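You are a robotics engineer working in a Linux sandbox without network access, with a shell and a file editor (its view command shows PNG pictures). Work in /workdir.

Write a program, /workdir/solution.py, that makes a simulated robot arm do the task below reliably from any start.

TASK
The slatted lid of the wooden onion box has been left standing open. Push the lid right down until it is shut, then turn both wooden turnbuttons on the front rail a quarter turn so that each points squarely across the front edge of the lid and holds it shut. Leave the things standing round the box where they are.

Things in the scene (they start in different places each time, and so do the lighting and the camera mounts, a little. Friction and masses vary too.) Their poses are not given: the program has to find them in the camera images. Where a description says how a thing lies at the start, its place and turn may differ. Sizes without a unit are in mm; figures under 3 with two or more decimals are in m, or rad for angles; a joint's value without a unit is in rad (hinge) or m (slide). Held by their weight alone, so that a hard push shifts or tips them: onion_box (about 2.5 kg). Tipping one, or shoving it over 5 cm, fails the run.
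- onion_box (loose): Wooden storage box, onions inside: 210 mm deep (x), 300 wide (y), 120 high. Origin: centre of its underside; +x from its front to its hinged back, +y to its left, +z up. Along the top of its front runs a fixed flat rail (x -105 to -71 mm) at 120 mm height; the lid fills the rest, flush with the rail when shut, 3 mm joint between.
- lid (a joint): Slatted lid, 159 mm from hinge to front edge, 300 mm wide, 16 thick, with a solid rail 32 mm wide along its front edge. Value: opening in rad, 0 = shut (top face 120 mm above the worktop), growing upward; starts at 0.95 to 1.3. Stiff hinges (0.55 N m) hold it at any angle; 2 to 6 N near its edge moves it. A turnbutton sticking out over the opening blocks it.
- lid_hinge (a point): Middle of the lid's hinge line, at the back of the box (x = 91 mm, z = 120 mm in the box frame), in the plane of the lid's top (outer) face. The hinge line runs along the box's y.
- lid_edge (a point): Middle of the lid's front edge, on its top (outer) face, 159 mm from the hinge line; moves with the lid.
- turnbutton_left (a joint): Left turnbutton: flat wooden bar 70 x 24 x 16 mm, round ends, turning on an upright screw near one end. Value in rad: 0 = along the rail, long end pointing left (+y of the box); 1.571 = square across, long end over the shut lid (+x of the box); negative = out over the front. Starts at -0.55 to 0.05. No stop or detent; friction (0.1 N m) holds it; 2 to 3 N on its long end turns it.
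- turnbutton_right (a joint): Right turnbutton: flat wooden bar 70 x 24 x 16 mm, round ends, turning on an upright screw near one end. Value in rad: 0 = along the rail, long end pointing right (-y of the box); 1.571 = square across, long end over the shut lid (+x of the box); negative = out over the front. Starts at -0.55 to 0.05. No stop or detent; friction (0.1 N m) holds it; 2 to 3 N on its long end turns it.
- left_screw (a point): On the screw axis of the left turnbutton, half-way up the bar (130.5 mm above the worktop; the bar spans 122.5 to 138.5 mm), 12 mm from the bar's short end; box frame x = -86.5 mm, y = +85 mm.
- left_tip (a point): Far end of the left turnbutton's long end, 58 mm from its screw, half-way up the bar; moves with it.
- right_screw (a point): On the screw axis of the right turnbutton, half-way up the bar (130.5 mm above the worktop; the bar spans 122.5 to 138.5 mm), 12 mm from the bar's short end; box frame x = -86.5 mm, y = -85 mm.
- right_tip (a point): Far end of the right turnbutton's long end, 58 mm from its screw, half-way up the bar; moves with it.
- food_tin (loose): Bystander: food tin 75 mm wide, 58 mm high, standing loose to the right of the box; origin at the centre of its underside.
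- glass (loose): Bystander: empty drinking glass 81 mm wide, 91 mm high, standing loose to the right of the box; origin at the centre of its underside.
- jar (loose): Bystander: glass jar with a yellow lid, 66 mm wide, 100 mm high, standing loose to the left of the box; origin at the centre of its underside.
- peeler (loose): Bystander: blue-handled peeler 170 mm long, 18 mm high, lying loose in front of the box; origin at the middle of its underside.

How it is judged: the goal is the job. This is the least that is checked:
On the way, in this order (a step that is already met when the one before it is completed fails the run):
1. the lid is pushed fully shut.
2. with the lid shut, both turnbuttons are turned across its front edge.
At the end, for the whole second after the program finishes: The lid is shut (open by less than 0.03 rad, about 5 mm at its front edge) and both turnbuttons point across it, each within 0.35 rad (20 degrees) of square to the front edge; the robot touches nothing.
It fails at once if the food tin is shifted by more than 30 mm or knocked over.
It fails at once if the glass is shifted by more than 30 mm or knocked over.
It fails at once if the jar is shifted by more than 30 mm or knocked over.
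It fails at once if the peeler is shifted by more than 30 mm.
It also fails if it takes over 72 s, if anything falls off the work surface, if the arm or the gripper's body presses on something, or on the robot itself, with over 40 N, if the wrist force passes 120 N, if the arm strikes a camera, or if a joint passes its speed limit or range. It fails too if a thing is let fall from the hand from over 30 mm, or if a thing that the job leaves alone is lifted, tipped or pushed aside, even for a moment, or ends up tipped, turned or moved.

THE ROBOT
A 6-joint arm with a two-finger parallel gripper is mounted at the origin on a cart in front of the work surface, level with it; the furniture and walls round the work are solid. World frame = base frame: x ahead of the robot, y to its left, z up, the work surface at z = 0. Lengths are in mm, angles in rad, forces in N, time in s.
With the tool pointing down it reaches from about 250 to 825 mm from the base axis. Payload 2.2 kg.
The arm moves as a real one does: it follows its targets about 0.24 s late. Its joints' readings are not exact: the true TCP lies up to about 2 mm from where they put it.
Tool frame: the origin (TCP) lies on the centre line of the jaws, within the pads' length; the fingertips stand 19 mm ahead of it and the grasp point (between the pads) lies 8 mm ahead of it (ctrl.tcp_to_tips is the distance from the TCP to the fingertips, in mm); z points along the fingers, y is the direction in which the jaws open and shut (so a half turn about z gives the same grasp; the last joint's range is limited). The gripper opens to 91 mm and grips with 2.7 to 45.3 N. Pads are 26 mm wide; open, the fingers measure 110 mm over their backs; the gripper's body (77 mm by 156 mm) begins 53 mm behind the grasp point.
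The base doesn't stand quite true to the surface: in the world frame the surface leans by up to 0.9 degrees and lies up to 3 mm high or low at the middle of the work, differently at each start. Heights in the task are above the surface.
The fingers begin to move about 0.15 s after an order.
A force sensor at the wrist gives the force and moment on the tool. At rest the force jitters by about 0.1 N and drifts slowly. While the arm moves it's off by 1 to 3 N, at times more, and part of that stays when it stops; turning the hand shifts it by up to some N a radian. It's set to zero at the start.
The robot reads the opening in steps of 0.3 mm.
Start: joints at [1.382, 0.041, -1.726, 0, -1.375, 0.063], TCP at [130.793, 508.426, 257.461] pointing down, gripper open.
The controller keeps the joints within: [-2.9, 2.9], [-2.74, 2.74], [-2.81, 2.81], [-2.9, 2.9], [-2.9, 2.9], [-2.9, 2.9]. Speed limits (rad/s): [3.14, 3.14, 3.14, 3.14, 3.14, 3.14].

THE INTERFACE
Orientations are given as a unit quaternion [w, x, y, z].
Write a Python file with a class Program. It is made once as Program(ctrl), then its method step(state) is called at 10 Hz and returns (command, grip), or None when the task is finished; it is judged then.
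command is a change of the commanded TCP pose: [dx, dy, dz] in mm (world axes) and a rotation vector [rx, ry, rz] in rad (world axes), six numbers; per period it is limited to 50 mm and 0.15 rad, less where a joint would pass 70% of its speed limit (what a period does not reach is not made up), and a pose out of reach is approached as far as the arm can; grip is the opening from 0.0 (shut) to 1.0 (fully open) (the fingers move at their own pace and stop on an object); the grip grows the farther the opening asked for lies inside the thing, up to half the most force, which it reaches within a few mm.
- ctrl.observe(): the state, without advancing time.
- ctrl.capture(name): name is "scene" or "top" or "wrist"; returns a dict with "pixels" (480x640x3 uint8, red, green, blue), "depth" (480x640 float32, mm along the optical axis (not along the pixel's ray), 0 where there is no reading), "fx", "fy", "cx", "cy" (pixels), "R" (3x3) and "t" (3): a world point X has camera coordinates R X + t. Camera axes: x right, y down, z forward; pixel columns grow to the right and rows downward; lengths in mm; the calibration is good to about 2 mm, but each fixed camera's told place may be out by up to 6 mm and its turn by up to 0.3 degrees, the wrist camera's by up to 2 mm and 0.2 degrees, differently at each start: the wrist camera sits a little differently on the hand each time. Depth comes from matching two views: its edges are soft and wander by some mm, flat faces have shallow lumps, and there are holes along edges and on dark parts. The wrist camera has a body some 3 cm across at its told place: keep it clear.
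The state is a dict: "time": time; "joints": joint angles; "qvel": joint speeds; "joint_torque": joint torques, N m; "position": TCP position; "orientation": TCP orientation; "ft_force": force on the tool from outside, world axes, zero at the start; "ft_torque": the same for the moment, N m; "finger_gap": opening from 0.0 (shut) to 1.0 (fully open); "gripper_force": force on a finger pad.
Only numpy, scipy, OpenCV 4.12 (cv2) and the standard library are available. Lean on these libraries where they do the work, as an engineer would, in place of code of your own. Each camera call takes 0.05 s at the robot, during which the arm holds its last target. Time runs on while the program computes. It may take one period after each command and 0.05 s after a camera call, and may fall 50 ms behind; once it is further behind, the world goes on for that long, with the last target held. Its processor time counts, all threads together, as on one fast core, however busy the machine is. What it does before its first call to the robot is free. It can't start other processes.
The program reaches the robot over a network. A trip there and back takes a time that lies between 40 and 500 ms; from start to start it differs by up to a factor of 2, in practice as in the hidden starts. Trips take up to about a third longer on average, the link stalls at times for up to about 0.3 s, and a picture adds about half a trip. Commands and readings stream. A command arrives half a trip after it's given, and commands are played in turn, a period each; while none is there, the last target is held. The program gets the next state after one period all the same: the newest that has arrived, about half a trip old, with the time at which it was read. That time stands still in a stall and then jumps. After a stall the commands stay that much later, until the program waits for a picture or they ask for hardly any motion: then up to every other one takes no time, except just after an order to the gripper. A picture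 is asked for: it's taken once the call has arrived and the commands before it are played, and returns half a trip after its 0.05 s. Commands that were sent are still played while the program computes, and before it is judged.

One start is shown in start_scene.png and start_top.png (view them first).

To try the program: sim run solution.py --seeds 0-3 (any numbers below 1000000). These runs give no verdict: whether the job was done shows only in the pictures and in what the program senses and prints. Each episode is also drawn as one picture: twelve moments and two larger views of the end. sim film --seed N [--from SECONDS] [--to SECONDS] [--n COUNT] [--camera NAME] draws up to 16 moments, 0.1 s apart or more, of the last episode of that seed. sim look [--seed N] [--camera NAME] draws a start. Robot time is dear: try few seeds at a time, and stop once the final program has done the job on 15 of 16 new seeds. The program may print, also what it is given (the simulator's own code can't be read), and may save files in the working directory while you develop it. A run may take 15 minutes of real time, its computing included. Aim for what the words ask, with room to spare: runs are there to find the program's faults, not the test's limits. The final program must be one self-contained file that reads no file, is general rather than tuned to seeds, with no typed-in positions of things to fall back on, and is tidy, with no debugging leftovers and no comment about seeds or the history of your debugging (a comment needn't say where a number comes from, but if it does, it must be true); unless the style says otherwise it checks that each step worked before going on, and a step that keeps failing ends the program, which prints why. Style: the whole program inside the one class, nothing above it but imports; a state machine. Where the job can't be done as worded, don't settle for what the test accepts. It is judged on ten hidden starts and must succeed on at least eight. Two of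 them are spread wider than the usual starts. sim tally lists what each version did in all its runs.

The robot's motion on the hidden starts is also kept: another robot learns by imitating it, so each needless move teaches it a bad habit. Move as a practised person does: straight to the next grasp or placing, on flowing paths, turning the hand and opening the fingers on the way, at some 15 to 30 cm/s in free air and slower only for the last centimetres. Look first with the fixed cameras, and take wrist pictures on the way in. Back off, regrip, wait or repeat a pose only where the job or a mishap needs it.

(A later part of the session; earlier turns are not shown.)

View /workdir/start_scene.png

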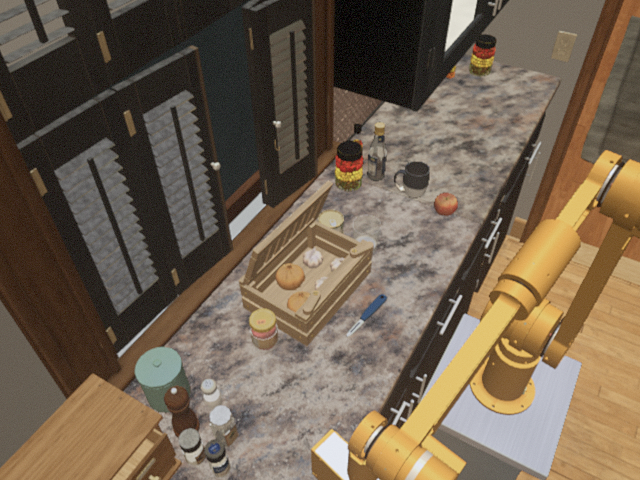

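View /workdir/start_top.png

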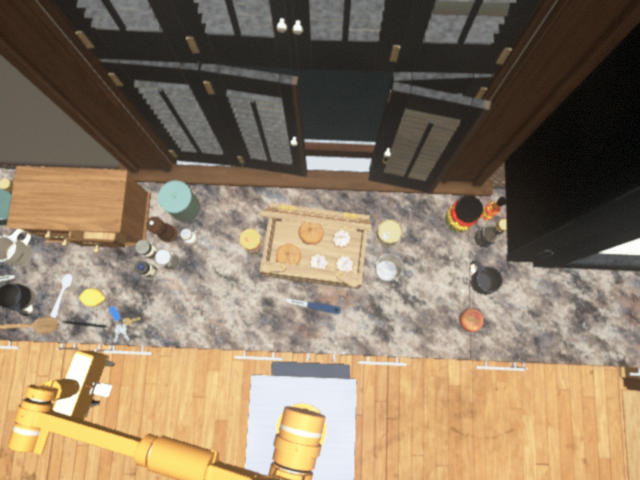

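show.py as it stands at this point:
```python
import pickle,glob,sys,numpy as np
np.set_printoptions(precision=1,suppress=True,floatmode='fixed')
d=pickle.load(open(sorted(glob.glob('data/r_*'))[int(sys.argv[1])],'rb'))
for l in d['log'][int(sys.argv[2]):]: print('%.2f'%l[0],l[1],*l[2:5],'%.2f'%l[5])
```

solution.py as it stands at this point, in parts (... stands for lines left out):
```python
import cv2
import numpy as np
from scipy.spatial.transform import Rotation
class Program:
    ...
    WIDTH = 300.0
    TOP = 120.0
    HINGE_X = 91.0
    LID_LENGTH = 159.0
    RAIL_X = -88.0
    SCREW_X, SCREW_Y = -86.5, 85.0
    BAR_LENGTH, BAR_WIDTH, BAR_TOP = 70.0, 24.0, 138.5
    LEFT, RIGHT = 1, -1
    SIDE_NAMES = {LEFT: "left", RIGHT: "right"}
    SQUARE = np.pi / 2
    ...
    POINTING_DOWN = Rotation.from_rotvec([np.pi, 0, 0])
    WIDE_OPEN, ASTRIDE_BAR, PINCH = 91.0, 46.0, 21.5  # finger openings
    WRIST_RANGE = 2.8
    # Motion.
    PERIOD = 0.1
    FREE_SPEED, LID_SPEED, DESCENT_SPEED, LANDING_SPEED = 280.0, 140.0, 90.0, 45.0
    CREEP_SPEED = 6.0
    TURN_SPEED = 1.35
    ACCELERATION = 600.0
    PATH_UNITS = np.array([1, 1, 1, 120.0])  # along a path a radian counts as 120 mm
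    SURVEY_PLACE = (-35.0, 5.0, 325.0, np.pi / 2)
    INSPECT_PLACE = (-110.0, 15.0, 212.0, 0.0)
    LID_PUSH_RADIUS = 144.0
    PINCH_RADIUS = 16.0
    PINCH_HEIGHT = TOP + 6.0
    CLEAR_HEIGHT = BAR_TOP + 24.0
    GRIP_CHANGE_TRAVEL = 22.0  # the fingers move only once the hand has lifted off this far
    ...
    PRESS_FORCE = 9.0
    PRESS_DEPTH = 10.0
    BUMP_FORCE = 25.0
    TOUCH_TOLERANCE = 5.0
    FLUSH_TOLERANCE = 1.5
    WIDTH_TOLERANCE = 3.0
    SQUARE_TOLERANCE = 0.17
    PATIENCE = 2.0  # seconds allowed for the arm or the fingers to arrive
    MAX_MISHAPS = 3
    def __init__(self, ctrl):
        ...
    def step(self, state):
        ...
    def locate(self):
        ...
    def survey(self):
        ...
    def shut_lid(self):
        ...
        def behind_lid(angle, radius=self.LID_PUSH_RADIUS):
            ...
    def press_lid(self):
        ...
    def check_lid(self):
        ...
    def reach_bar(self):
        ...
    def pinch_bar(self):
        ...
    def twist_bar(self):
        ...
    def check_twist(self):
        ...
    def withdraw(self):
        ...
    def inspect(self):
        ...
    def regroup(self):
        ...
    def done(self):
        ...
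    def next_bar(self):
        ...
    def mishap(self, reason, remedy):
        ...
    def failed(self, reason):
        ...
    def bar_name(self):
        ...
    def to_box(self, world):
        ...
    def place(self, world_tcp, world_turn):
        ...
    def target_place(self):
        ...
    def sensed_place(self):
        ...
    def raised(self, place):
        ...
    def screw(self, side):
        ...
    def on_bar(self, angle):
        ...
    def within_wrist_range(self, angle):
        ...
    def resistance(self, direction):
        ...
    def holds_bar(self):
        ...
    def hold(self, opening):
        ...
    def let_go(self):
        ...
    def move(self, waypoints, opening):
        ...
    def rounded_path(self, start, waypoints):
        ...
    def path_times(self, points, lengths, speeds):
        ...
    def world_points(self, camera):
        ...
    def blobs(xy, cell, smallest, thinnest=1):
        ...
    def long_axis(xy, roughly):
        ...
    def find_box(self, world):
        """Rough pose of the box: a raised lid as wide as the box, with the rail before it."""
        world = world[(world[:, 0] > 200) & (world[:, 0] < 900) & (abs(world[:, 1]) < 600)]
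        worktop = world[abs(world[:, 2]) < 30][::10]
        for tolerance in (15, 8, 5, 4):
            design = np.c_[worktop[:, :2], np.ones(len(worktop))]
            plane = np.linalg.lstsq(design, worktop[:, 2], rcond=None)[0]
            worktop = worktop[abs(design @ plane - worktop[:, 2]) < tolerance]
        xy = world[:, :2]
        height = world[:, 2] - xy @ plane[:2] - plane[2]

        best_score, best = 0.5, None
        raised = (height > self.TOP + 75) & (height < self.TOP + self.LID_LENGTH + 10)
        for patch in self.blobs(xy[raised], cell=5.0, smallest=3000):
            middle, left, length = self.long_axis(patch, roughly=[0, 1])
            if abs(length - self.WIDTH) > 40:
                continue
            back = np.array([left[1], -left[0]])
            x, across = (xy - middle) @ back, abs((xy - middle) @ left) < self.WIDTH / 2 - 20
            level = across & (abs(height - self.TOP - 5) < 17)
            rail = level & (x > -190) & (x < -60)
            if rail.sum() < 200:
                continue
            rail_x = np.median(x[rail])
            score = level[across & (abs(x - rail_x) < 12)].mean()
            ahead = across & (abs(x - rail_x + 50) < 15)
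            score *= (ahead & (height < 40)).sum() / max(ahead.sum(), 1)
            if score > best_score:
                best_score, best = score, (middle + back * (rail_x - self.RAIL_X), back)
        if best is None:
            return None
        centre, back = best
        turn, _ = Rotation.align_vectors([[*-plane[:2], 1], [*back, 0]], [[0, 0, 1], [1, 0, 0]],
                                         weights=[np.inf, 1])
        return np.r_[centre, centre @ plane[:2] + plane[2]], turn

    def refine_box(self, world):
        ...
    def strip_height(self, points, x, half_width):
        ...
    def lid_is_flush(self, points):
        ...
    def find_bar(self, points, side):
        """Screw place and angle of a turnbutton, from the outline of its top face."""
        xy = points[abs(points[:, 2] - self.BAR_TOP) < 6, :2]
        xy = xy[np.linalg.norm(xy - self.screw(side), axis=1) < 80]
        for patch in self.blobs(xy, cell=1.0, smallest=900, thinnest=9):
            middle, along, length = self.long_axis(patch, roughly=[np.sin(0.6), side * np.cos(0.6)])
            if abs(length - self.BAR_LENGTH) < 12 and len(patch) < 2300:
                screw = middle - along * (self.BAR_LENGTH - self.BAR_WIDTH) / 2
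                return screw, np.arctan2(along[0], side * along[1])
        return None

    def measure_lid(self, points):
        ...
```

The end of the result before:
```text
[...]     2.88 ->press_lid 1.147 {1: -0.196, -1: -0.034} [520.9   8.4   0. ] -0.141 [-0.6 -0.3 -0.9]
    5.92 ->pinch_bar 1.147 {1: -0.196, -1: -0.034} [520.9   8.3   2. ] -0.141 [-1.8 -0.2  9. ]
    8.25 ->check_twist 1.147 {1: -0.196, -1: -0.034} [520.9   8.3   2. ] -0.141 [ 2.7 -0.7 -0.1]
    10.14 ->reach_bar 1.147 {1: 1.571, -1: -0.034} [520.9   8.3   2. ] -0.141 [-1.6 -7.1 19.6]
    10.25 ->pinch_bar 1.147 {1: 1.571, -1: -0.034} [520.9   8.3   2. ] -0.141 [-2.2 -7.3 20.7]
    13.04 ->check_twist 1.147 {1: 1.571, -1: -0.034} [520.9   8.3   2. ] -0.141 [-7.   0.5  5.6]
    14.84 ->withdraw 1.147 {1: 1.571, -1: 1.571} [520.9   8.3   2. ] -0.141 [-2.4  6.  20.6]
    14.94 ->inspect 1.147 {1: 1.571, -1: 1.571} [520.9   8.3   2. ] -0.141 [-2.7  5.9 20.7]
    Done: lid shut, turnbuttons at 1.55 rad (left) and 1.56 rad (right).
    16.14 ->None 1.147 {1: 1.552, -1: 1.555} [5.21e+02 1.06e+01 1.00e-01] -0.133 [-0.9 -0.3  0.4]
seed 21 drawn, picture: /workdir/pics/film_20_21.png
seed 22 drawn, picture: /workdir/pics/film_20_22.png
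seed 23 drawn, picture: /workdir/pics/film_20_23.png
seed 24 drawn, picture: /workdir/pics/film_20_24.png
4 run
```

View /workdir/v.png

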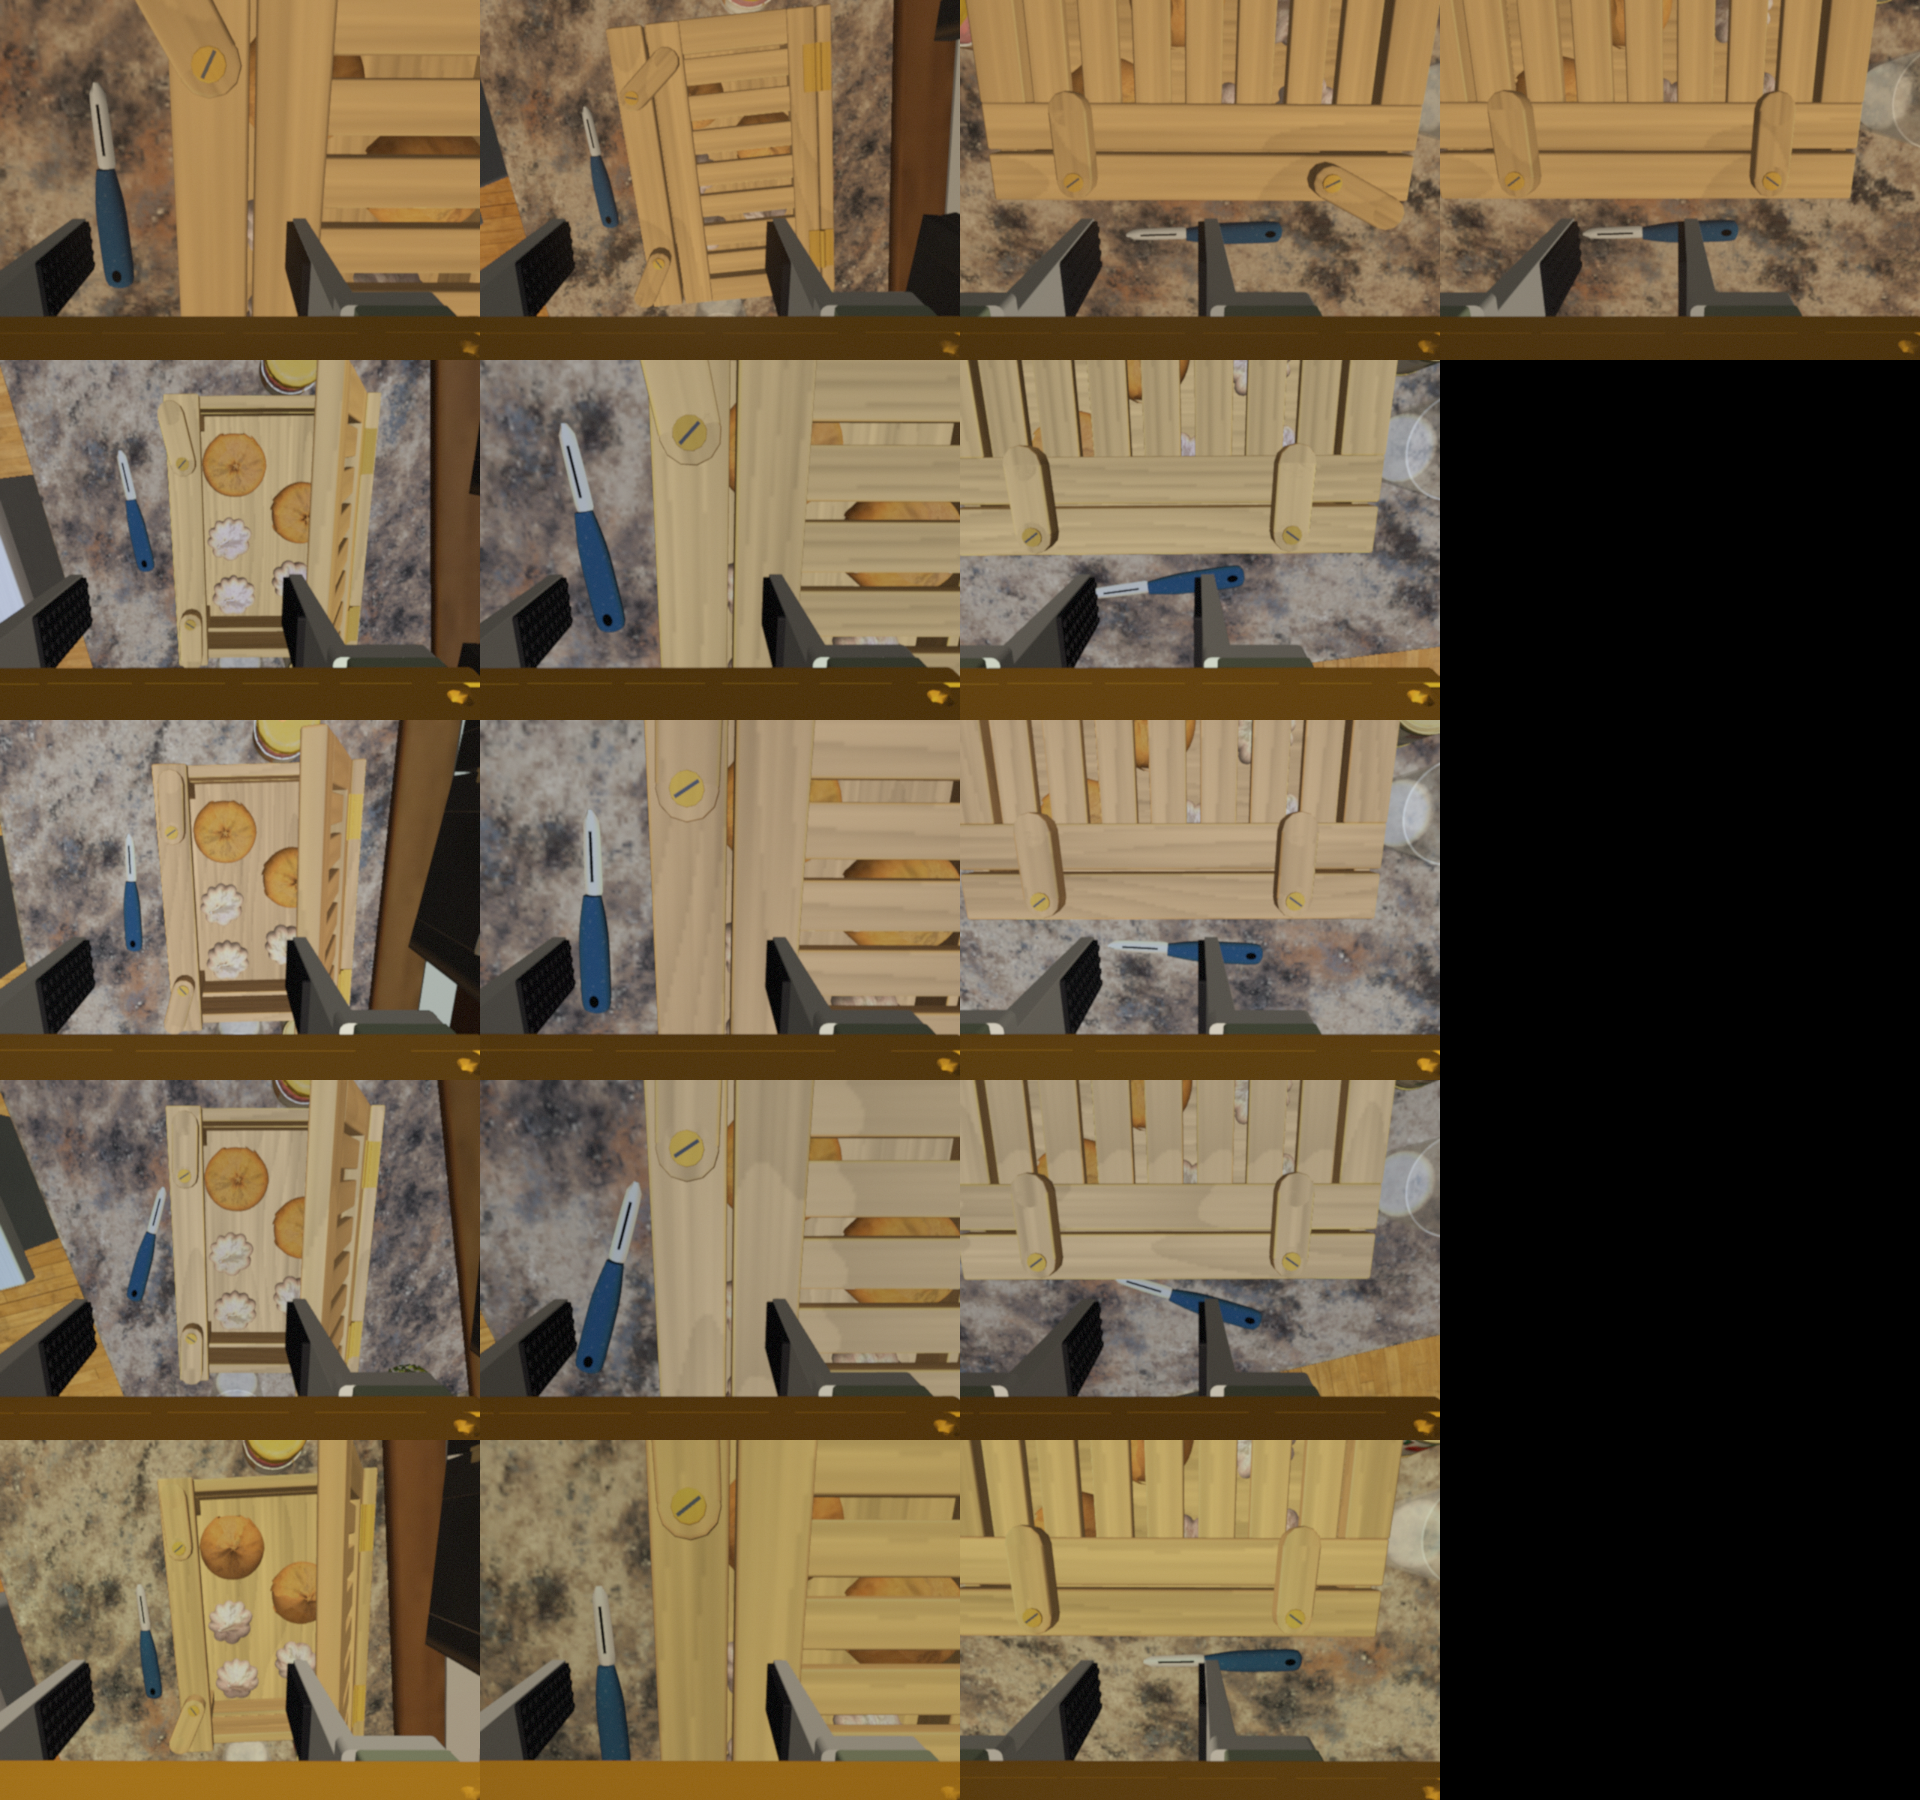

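```bash
cd /workdir; python3 show.py -1 68 2>/dev/null| sed -n 1,32p; python3 - <<'E'
import pickle,glob,numpy as np
src=open('solution.py').read().replace("            if abs(length - self.WIDTH) > 40:","            L.append(round(length))\n            if abs(length - self.WIDTH) > 40:").replace("            if score > best_score:","            L.append(('score',round(float(score),2),middle.round().tolist()))\n            if score > best_score:").replace("            if abs(length - self.BAR_LENGTH) < 12","            L.append((round(length),len(patch)))\n            if abs(length - self.BAR_LENGTH) < 12")
g={'L':[]};exec(src,g)
class C:
    def capture(s,n): return n
for f in sorted(glob.glob('data/r_*')):
    d=pickle.load(open(f,'rb')); p=g['Program'](C()); g['L'].clear()
    p.origin,p.turn=p.find_box(p.world_points(d['shots'][0][1])); p.refine_box(p.world_points(d['shots'][1][1]))
    B=p.to_box(p.world_points(d['shots'][2][1]))
    print(g['L'], 'flush %.2f'%(p.strip_height(B,-53,9)-p.strip_height(B,-88,10)))
E
```

```text
7.40 pinch_bar [-89.6  79.3 162.5  91.5] [-98.2  10.4 151.8  90.1] [ 0.3  0.9  0.1 -0.0  0.0 -1.2] 57.99
7.50 pinch_bar [-88.1  91.7 160.3  91.7] [-97.7  13.7 156.6  90.2] [ 0.2  0.5 -0.7  0.7  0.0 -1.2] 48.41
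7.60 pinch_bar [-87.3  98.5 154.5  91.8] [-96.5  20.8 161.7  90.3] [ 0.8 -0.3 -0.0 -0.5  0.0 -1.2] 46.39
7.70 pinch_bar [-87.0 101.0 145.2  91.9] [-94.4  33.2 164.4  90.5] [ 0.7  0.0 -0.4 -1.1  0.0 -1.2] 46.14
7.79 pinch_bar [-87.0 101.0 136.5  91.9] [-92.6  47.9 164.5  90.8] [ 0.2  0.3 -0.1 -1.1  0.0 -1.1] 45.88
7.90 pinch_bar [-87.0 101.0 128.8  91.9] [-90.6  66.1 163.6  91.2] [-0.9 -0.7  0.1 -0.6  0.0 -1.1] 45.88
7.99 pinch_bar [-87.0 101.0 126.0  91.9] [-89.6  79.0 161.8  91.5] [ 0.4  0.9  0.2 -1.5  0.0 -1.1] 45.88
8.10 pinch_bar [-87.0 101.0 126.0  91.9] [-89.4  89.6 157.3  91.7] [-0.2  0.5 -0.6 -0.2  0.0 -1.1] 45.88
8.19 pinch_bar [-87.0 101.0 126.0  91.9] [-88.4  95.4 151.2  91.8] [-0.9  0.6 -0.0 -1.9  0.0 -1.1] 45.88
8.30 pinch_bar [-87.0 101.0 126.0  91.9] [-86.3  99.5 144.6  91.9] [-0.9  0.8  0.3 -0.9  0.0 -1.1] 45.88
8.39 pinch_bar [-87.0 101.0 126.0  91.9] [-84.2 101.8 140.2  91.8] [ 0.1  0.4  0.1  1.1  0.0 -1.1] 45.88
8.50 pinch_bar [-87.0 101.0 126.0  91.9] [-84.5 102.2 134.5  91.8] [ 1.1  1.0 -0.1 -2.9  0.0 -1.1] 45.88
8.60 pinch_bar [-87.0 101.0 126.0  91.9] [-85.6 101.8 130.6  91.8] [-0.2  0.1 -0.1 -1.6  0.0 -1.1] 38.32
8.70 pinch_bar [-87.0 101.0 126.0  91.9] [-86.2 101.6 128.8  91.9] [-0.2  0.5  0.0 -2.9  0.0 -1.1] 27.73
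8.80 check_twist [-86.6 101.0 126.0  90.5] [-86.7 101.7 128.3  91.9] [-3.9 -1.0  7.0 -7.4 22.7 -1.1] 23.70
8.90 check_twist [-85.5 100.9 126.0  86.4] [-86.7 101.7 128.3  91.9] [-3.7 -1.0  6.9 -8.2 22.7 -1.1] 23.70
9.00 check_twist [-83.7 100.7 126.0  79.8] [-86.7 101.7 128.3  91.9] [-3.7 -1.1  6.9 -7.5 22.7 -1.1] 23.70
9.10 check_twist [-81.6 100.2 126.0  72.2] [-86.6 101.7 128.3  91.6] [-2.3 -1.4  6.7  2.1 22.7 -1.1] 23.70
9.19 check_twist [-79.7  99.4 126.0  64.7] [-86.4 101.7 128.3  90.6] [-0.1 -2.2  6.5  9.1 22.7 -1.0] 23.70
9.29 check_twist [-77.9  98.4 126.0  57.2] [-85.7 101.7 128.2  87.9] [ 3.4 -2.9 14.0 15.1 22.7 -1.0] 23.70
9.38 check_twist [-76.2  97.1 126.0  49.7] [-84.6 101.7 128.2  83.9] [ 7.1 -4.5 15.3 21.1 22.7 -0.9] 23.70
9.50 check_twist [-74.7  95.7 126.0  42.2] [-82.6 101.4 128.2  77.0] [ 6.8 -4.5 14.3 23.2 22.7 -0.8] 23.70
9.60 check_twist [-73.4  94.1 126.0  34.7] [-80.7 100.8 128.2  70.2] [ 7.7 -3.2 13.1 26.2 22.7 -0.7] 23.70
9.70 check_twist [-72.3  92.3 126.0  27.2] [-78.8 100.0 128.2  63.0] [ 8.0 -3.1 12.8 26.6 22.7 -0.6] 23.70
9.79 check_twist [-71.5  90.4 126.0  19.6] [-77.1  99.0 128.2  56.3] [ 9.6 -4.3 13.4 28.6 22.7 -0.5] 23.70
9.90 check_twist [-70.9  88.3 126.0  12.1] [-75.2  97.5 128.2  48.2] [ 8.1 -5.0 14.1 28.9 22.7 -0.3] 23.70
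9.99 check_twist [-70.7  86.5 126.0   5.4] [-73.8  96.1 128.2  41.3] [ 8.5 -4.5 12.3 27.2 22.7 -0.2] 23.70
10.09 check_twist [-70.5  85.4 126.0   1.4] [-72.4  94.3 128.2  33.8] [10.7 -5.4 12.8 28.4 22.7 -0.1] 23.70
10.20 check_twist [-70.5  85.0 126.0  -0.0] [-71.2  92.3 128.2  25.7] [10.1 -6.0 13.6 27.8 22.7  0.1] 23.70
10.29 check_twist [-70.5  85.0 126.0  -0.0] [-70.5  90.4 128.2  18.9] [ 8.4 -7.8 14.1 25.8 22.7  0.2] 23.70
10.40 check_twist [-70.5  85.0 126.0  -0.0] [-69.8  88.4 128.1  11.7] [ 3.0 -9.5 17.3 25.6 22.7  0.3] 23.70
10.50 check_twist [-70.5  85.0 126.0  -0.0] [-69.5  87.0 128.1   6.7] [ -0.7 -11.0  19.5  26.2  22.7   0.4] 23.70
[185, 306, ('score', 0.94, [581.0, -104.0]), 585, 215, (68, 1590), (68, 1431)] flush -0.02
[180, 296, ('score', 0.84, [581.0, -154.0]), 580, 380, 218, (68, 1524), (70, 1499)] flush -0.03
[185, 304, ('score', 0.82, [561.0, 40.0]), 575, 221, (68, 1488), (68, 1476)] flush -0.17
[186, 306, ('score', 0.91, [562.0, -19.0]), 560, (68, 1572), (69, 1468)] flush -0.15
[190, 297, ('score', 0.91, [582.0, -81.0]), 555, 380, (68, 1611), (69, 1430)] flush 0.13
[185, 304, ('score', 0.82, [561.0, 40.0]), 575, 221, (68, 1497), (68, 1462)] flush -0.18
[186, 300, ('score', 0.84, [559.0, -96.0]), 560, (69, 1560), (69, 1464)] flush 0.08
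[182, 302, ('score', 0.91, [551.0, 9.0]), 550, 380, (69, 1533), (63, 1409)] flush 0.02
[181, 295, ('score', 0.94, [617.0, 91.0]), 565, (68, 1573), (68, 1416)] flush -0.05
[180, 301, ('score', 0.92, [530.0, -195.0]), 560, (70, 1592), (67, 1496)] flush 0.00
[186, 300, ('score', 0.81, [614.0, 79.0]), 590, 380, (69, 1590), (71, 1505)] flush -0.12
```

```bash
cd /workdir; python3 - <<'E'
s=open('solution.py').read()
def rep(a,b):
    global s
    assert s.count(a)==1,a
    s=s.replace(a,b)
rep("(-35.0, 5.0, 325.0, np.pi / 2)","(-35.0, -5.0, 332.0, np.pi / 2)")
rep('''                screw = middle - along * (self.BAR_LENGTH - self.BAR_WIDTH) / 2
''','''                # Taken from the inner end, since the picture's border may cut off the tip.
                screw = middle - along * (length - self.BAR_WIDTH) / 2
''')
rep("if abs(length - self.BAR_LENGTH) < 12 and","if abs(length - self.BAR_LENGTH) < 15 and")
open('solution.py','w').write(s)
E
sed -n '395,500p' solution.py; awk 'length>105' solution.py; sim run solution.py --seeds 100-107
```

```text

    @staticmethod
    def long_axis(xy, roughly):
        """A patch's middle, its long direction (the one nearer `roughly`) and its length."""
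        line = cv2.fitLine(xy.astype(np.float32), cv2.DIST_L2, 0, 0.01, 0.01).ravel().astype(float)
        direction = line[:2] * np.copysign(1, line[:2] @ roughly)
        reach = (xy - line[2:]) @ direction
        return line[2:] + direction * (reach.max() + reach.min()) / 2, direction, np.ptp(reach)

    def find_box(self, world):
        """Rough pose of the box: a raised lid as wide as the box, with the rail before it."""
        world = world[(world[:, 0] > 200) & (world[:, 0] < 900) & (abs(world[:, 1]) < 600)]
        worktop = world[abs(world[:, 2]) < 30][::10]
        for tolerance in (15, 8, 5, 4):
            design = np.c_[worktop[:, :2], np.ones(len(worktop))]
            plane = np.linalg.lstsq(design, worktop[:, 2], rcond=None)[0]
            worktop = worktop[abs(design @ plane - worktop[:, 2]) < tolerance]
        xy = world[:, :2]
        height = world[:, 2] - xy @ plane[:2] - plane[2]

        best_score, best = 0.5, None
        raised = (height > self.TOP + 75) & (height < self.TOP + self.LID_LENGTH + 10)
        for patch in self.blobs(xy[raised], cell=5.0, smallest=3000):
            middle, left, length = self.long_axis(patch, roughly=[0, 1])
            if abs(length - self.WIDTH) > 40:
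                continue
            back = np.array([left[1], -left[0]])
            x, across = (xy - middle) @ back, abs((xy - middle) @ left) < self.WIDTH / 2 - 20
            level = across & (abs(height - self.TOP - 5) < 17)
            rail = level & (x > -190) & (x < -60)
            if rail.sum() < 200:
                continue
            rail_x = np.median(x[rail])
            score = level[across & (abs(x - rail_x) < 12)].mean()
            ahead = across & (abs(x - rail_x + 50) < 15)
            score *= (ahead & (height < 40)).sum() / max(ahead.sum(), 1)
            if score > best_score:
                best_score, best = score, (middle + back * (rail_x - self.RAIL_X), back)
        if best is None:
            return None
        centre, back = best
        turn, _ = Rotation.align_vectors([[*-plane[:2], 1], [*back, 0]], [[0, 0, 1], [1, 0, 0]],
                                         weights=[np.inf, 1])
        return np.r_[centre, centre @ plane[:2] + plane[2]], turn

    def refine_box(self, world):
        """Correct the box's pose from the rail's height and the two screws; note the bars' angles."""
        rail = self.strip_height(self.to_box(world), self.RAIL_X, 10)
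        if rail is None:
            return False
        self.origin = self.origin + self.turn.apply([0, 0, rail - self.TOP])
        points = self.to_box(world)
        bars = {side: self.find_bar(points, side) for side in (self.LEFT, self.RIGHT)}
        if None in bars.values():
            return False
        left, right = bars[self.LEFT][0], bars[self.RIGHT][0]
        if abs(np.linalg.norm(left - right) - 2 * self.SCREW_Y) > 8:
            return False
        yaw = np.arctan2(right[0] - left[0], left[1] - right[1])
        between = self.origin + self.turn.apply([*(left + right) / 2, 0])
        self.turn = self.turn * Rotation.from_rotvec([0, 0, yaw])
        self.origin = between - self.turn.apply([self.SCREW_X, 0, 0])
        self.bar_angles = {side: angle + side * yaw for side, (_, angle) in bars.items()}
        return True

    def strip_height(self, points, x, half_width):
        """Height of the box's top in a strip along it, between the turnbuttons."""
        strip = points[(abs(points[:, 0] - x) < half_width) & (abs(points[:, 1]) < 60)
                       & (abs(points[:, 2] - self.TOP) < 22)]
        return np.median(strip[:, 2]) if len(strip) > 200 else None

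    def lid_is_flush(self, points):
        rail = self.strip_height(points, self.RAIL_X, 10)
        lid = self.strip_height(points, self.HINGE_X - self.LID_PUSH_RADIUS, 9)
        return rail is not None and lid is not None and abs(lid - rail) < self.FLUSH_TOLERANCE

    def find_bar(self, points, side):
        """Screw place and angle of a turnbutton, from the outline of its top face."""
        xy = points[abs(points[:, 2] - self.BAR_TOP) < 6, :2]
        xy = xy[np.linalg.norm(xy - self.screw(side), axis=1) < 80]
        for patch in self.blobs(xy, cell=1.0, smallest=900, thinnest=9):
            middle, along, length = self.long_axis(patch, roughly=[np.sin(0.6), side * np.cos(0.6)])
            if abs(length - self.BAR_LENGTH) < 15 and len(patch) < 2300:
                # Taken from the inner end, since the picture's border may cut off the tip.
                screw = middle - along * (length - self.BAR_WIDTH) / 2
                return screw, np.arctan2(along[0], side * along[1])
        return None

    def measure_lid(self, points):
        """The lid's opening, from the bearing of its front rail about the hinge."""
        out, up = self.HINGE_X - points[:, 0], points[:, 2] - self.TOP
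        radius, angle = np.hypot(out, up), np.arctan2(up, out)
        rail = ((radius > self.LID_LENGTH - 28) & (radius < self.LID_LENGTH + 2)
                & (abs(points[:, 1]) < 65) & (angle > -0.05) & (angle < 1.65))
        return np.percentile(angle[rail], 80) if rail.sum() > 200 else None
        _, labels, stats, _ = cv2.connectedComponentsWithStats(cv2.morphologyEx(grid, cv2.MORPH_OPEN, disc))
seed 100: ran (18.79 s)
  peaks (forces smoothed over 0.04 s; joint_speed as a share of its limit): {'wrist_N': 22.3, 'joint_speed': 0.42}
  printed:
    Done: lid shut, turnbuttons at 1.56 rad (left) and 1.57 rad (right).
seed 101: ran (18.74 s)
  peaks (forces smoothed over 0.04 s; joint_speed as a share of its limit): {'wrist_N': 26.46, 'joint_speed': 0.41}
  printed:
    Done: lid shut, turnbuttons at 1.56 rad (left) and 1.57 rad (right).
seed 102: ran (18.36 s)
  peaks (forces smoothed over 0.04 s; joint_speed as a share of its limit): {'wrist_N': 24.9, 'joint_speed': 0.41}
  printed:
    Done: lid shut, turnbuttons at 1.56 rad (left) and 1.56 rad (right).
seed 103: ran (19.48 s)
  peaks (forces smoothed over 0.04 s; joint_speed as a share of its limit): {'wrist_N': 27.04, 'joint_speed': 0.42}
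  printed:
    Done: lid shut, turnbuttons at 1.55 rad (left) and 1.56 rad (right).
seed 104: ran (17.66 s)
  peaks (forces smoothed over 0.04 s; joint_speed as a share of its limit): {'wrist_N': 21.96, 'joint_speed': 0.42}
  printed:
    Done: lid shut, turnbuttons at 1.54 rad (left) and 1.56 rad (right).
seed 105: ran (18.29 s)
  peaks (forces smoothed over 0.04 s; joint_speed as a share of its limit): {'wrist_N': 24.58, 'joint_speed': 0.41}
  printed:
    Done: lid shut, turnbuttons at 1.55 rad (left) and 1.58 rad (right).
seed 106: ran (19.76 s)
  peaks (forces smoothed over 0.04 s; joint_speed as a share of its limit): {'wrist_N': 27.49, 'joint_speed': 0.42}
  printed:
    Done: lid shut, turnbuttons at 1.56 rad (left) and 1.55 rad (right).
seed 107: ran (18.59 s)
  peaks (forces smoothed over 0.04 s; joint_speed as a share of its limit): {'wrist_N': 25.75, 'joint_speed': 0.41}
  printed:
    Done: lid shut, turnbuttons at 1.54 rad (left) and 1.56 rad (right).
seed 100 drawn, picture: /workdir/pics/film_28_100.png
seed 101 drawn, picture: /workdir/pics/film_28_101.png
seed 102 drawn, picture: /workdir/pics/film_28_102.png
seed 103 drawn, picture: /workdir/pics/film_28_103.png
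seed 104 drawn, picture: /workdir/pics/film_28_104.png
seed 105 drawn, picture: /workdir/pics/film_28_105.png
seed 106 drawn, picture: /workdir/pics/film_28_106.png
seed 107 drawn, picture: /workdir/pics/film_28_107.png
8 run
```

```bash
cd /workdir; sim run solution.py --seeds 108-115 | grep -v drawn; python3 - <<'E'
import cv2,glob,numpy as np
T=[]
for s in range(100,116):
    im=cv2.imread(sorted(glob.glob(f'pics/film_*_{s}.png'))[-1])
    a=cv2.resize(im[60:180,90:220],(195,180),interpolation=cv2.INTER_CUBIC); b=cv2.resize(im[510:630,990:1120],(195,180),interpolation=cv2.INTER_CUBIC)
    w=cv2.resize(im[675:1125,:600],(240,180)); T.append(np.hstack([a,b,w]))
T+= [T[0]*0]*2
cv2.imwrite('v.png',np.vstack([np.hstack(T[i:i+3]) for i in range(0,18,3)]))
E
sim tally
```

View /workdir/v.png

```text
seed 108: ran (18.72 s)
  peaks (forces smoothed over 0.04 s; joint_speed as a share of its limit): {'wrist_N': 21.76, 'joint_speed': 0.42}
  printed:
    Done: lid shut, turnbuttons at 1.56 rad (left) and 1.56 rad (right).
seed 109: ran (19.07 s)
  peaks (forces smoothed over 0.04 s; joint_speed as a share of its limit): {'wrist_N': 33.28, 'joint_speed': 0.42}
  printed:
    Done: lid shut, turnbuttons at 1.57 rad (left) and 1.57 rad (right).
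seed 110: ran (18.97 s)
  peaks (forces smoothed over 0.04 s; joint_speed as a share of its limit): {'wrist_N': 26.71, 'joint_speed': 0.42}
  printed:
    Done: lid shut, turnbuttons at 1.56 rad (left) and 1.55 rad (right).
seed 111: ran (18.66 s)
  peaks (forces smoothed over 0.04 s; joint_speed as a share of its limit): {'wrist_N': 23.92, 'joint_speed': 0.42}
  printed:
    Done: lid shut, turnbuttons at 1.55 rad (left) and 1.57 rad (right).
seed 112: ran (17.85 s, 0.05 s of it while the program computed)
  peaks (forces smoothed over 0.04 s; joint_speed as a share of its limit): {'wrist_N': 25.58, 'joint_speed': 0.42}
  printed:
    Done: lid shut, turnbuttons at 1.54 rad (left) and 1.57 rad (right).
seed 113: ran (18.15 s)
  peaks (forces smoothed over 0.04 s; joint_speed as a share of its limit): {'wrist_N': 27.13, 'joint_speed': 0.42}
  printed:
    Done: lid shut, turnbuttons at 1.54 rad (left) and 1.55 rad (right).
seed 114: ran (18.15 s)
  peaks (forces smoothed over 0.04 s; joint_speed as a share of its limit): {'wrist_N': 22.62, 'joint_speed': 0.41}
  printed:
    Done: lid shut, turnbuttons at 1.54 rad (left) and 1.55 rad (right).
seed 115: ran (18.3 s)
  peaks (forces smoothed over 0.04 s; joint_speed as a share of its limit): {'wrist_N': 25.15, 'joint_speed': 0.42}
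  printed:
    Done: lid shut, turnbuttons at 1.56 rad (left) and 1.56 rad (right).
8 run
version 1, grab.py: 6 runs, on seeds 0-5; peak wrist force 0 N, highest fall 0 mm, largest shift of a thing to be left alone 0 mm
version 2, probe.py: 3 runs, on seeds 0-2; peak wrist force 1 N, highest fall 0 mm, largest shift of a thing to be left alone 0 mm
version 3, dev.py: 1 runs, on seeds 0; peak wrist force 23 N, highest fall 0 mm, largest shift of a thing to be left alone 0 mm
version 4, dev.py: 4 runs, on seeds 10-13; peak wrist force 28 N, highest fall 0 mm, largest shift of a thing to be left alone 0 mm
version 5, dev.py: 1 runs, on seeds 12; peak wrist force 22 N, highest fall 0 mm, largest shift of a thing to be left alone 0 mm
version 6, devinj.py: 1 runs, on seeds 20; peak wrist force 28 N, highest fall 0 mm, largest shift of a thing to be left alone 0 mm
version 7, dev.py: 4 runs, on seeds 21-24; peak wrist force 29 N, highest fall 0 mm, largest shift of a thing to be left alone 0 mm
version 8, solution.py as it stands: 16 runs, on seeds 100-115; peak wrist force 33 N, highest fall 0 mm, largest shift of a thing to be left alone 0 mm
```

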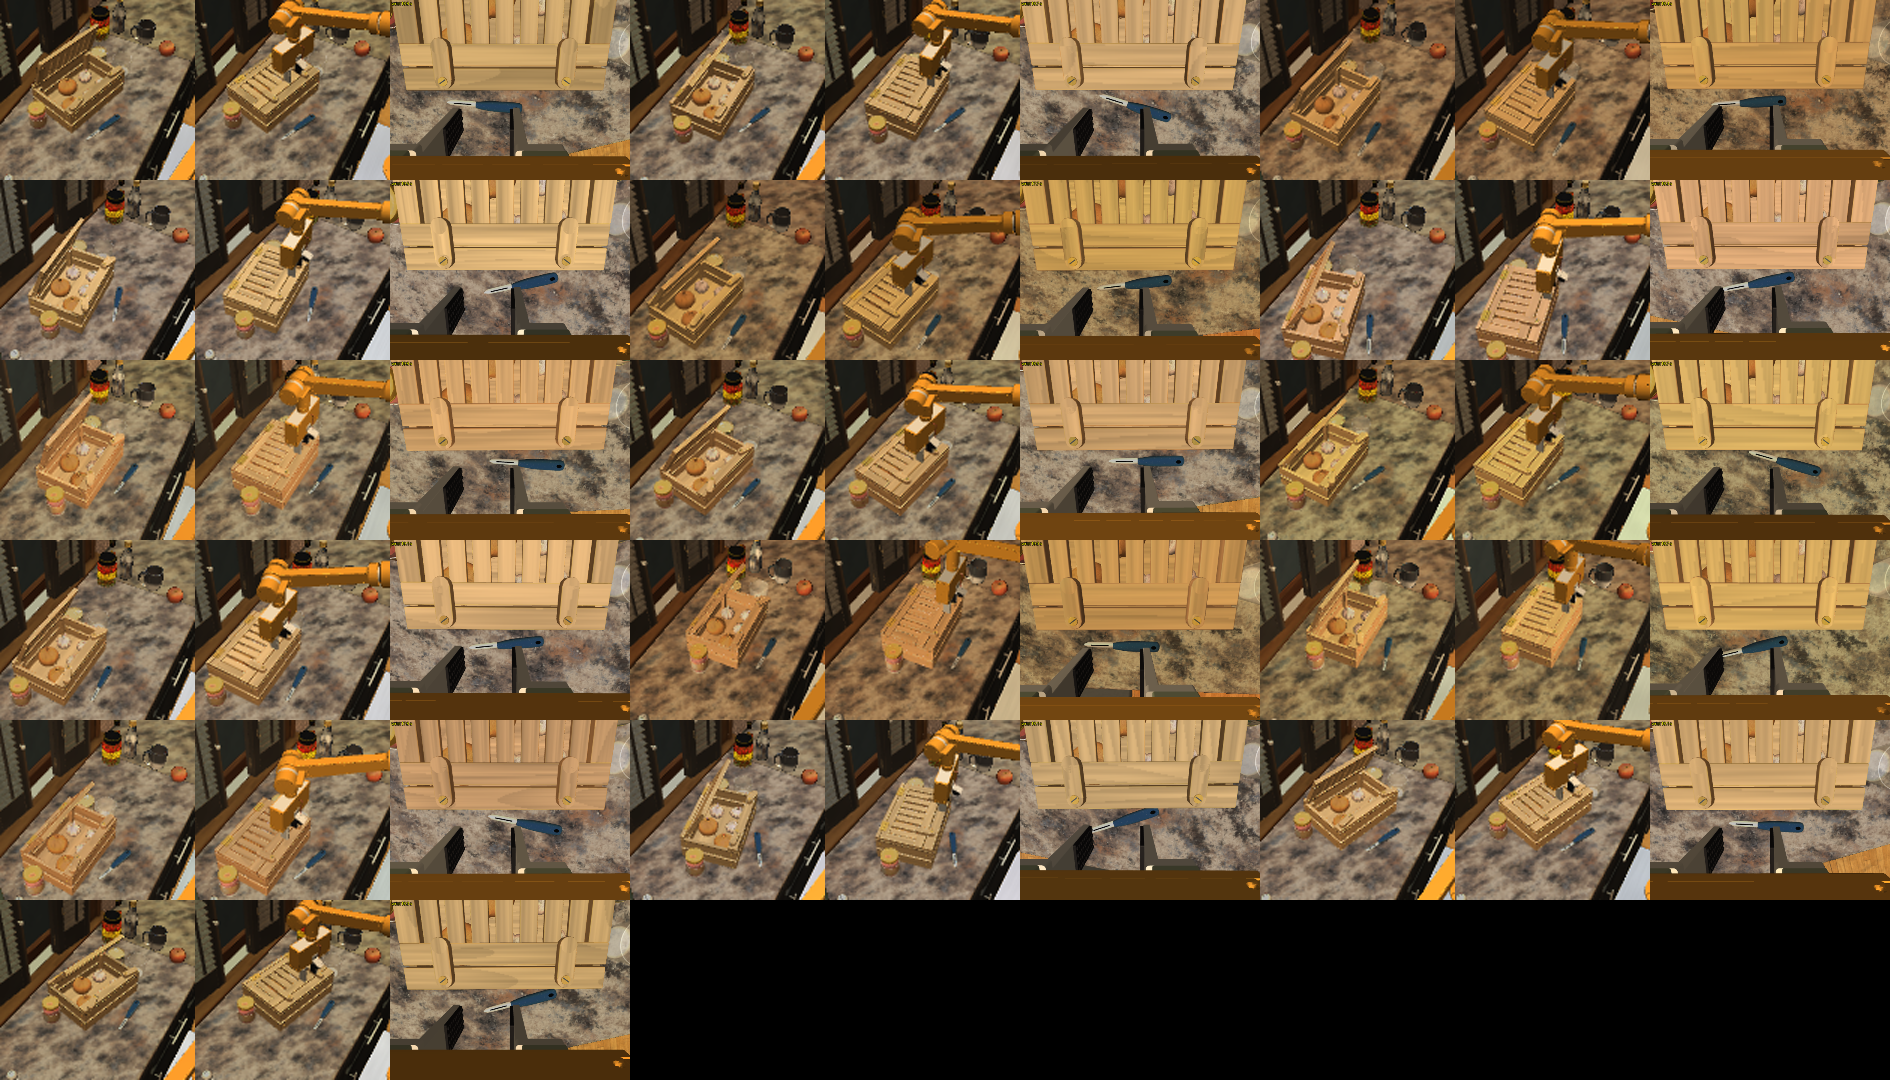

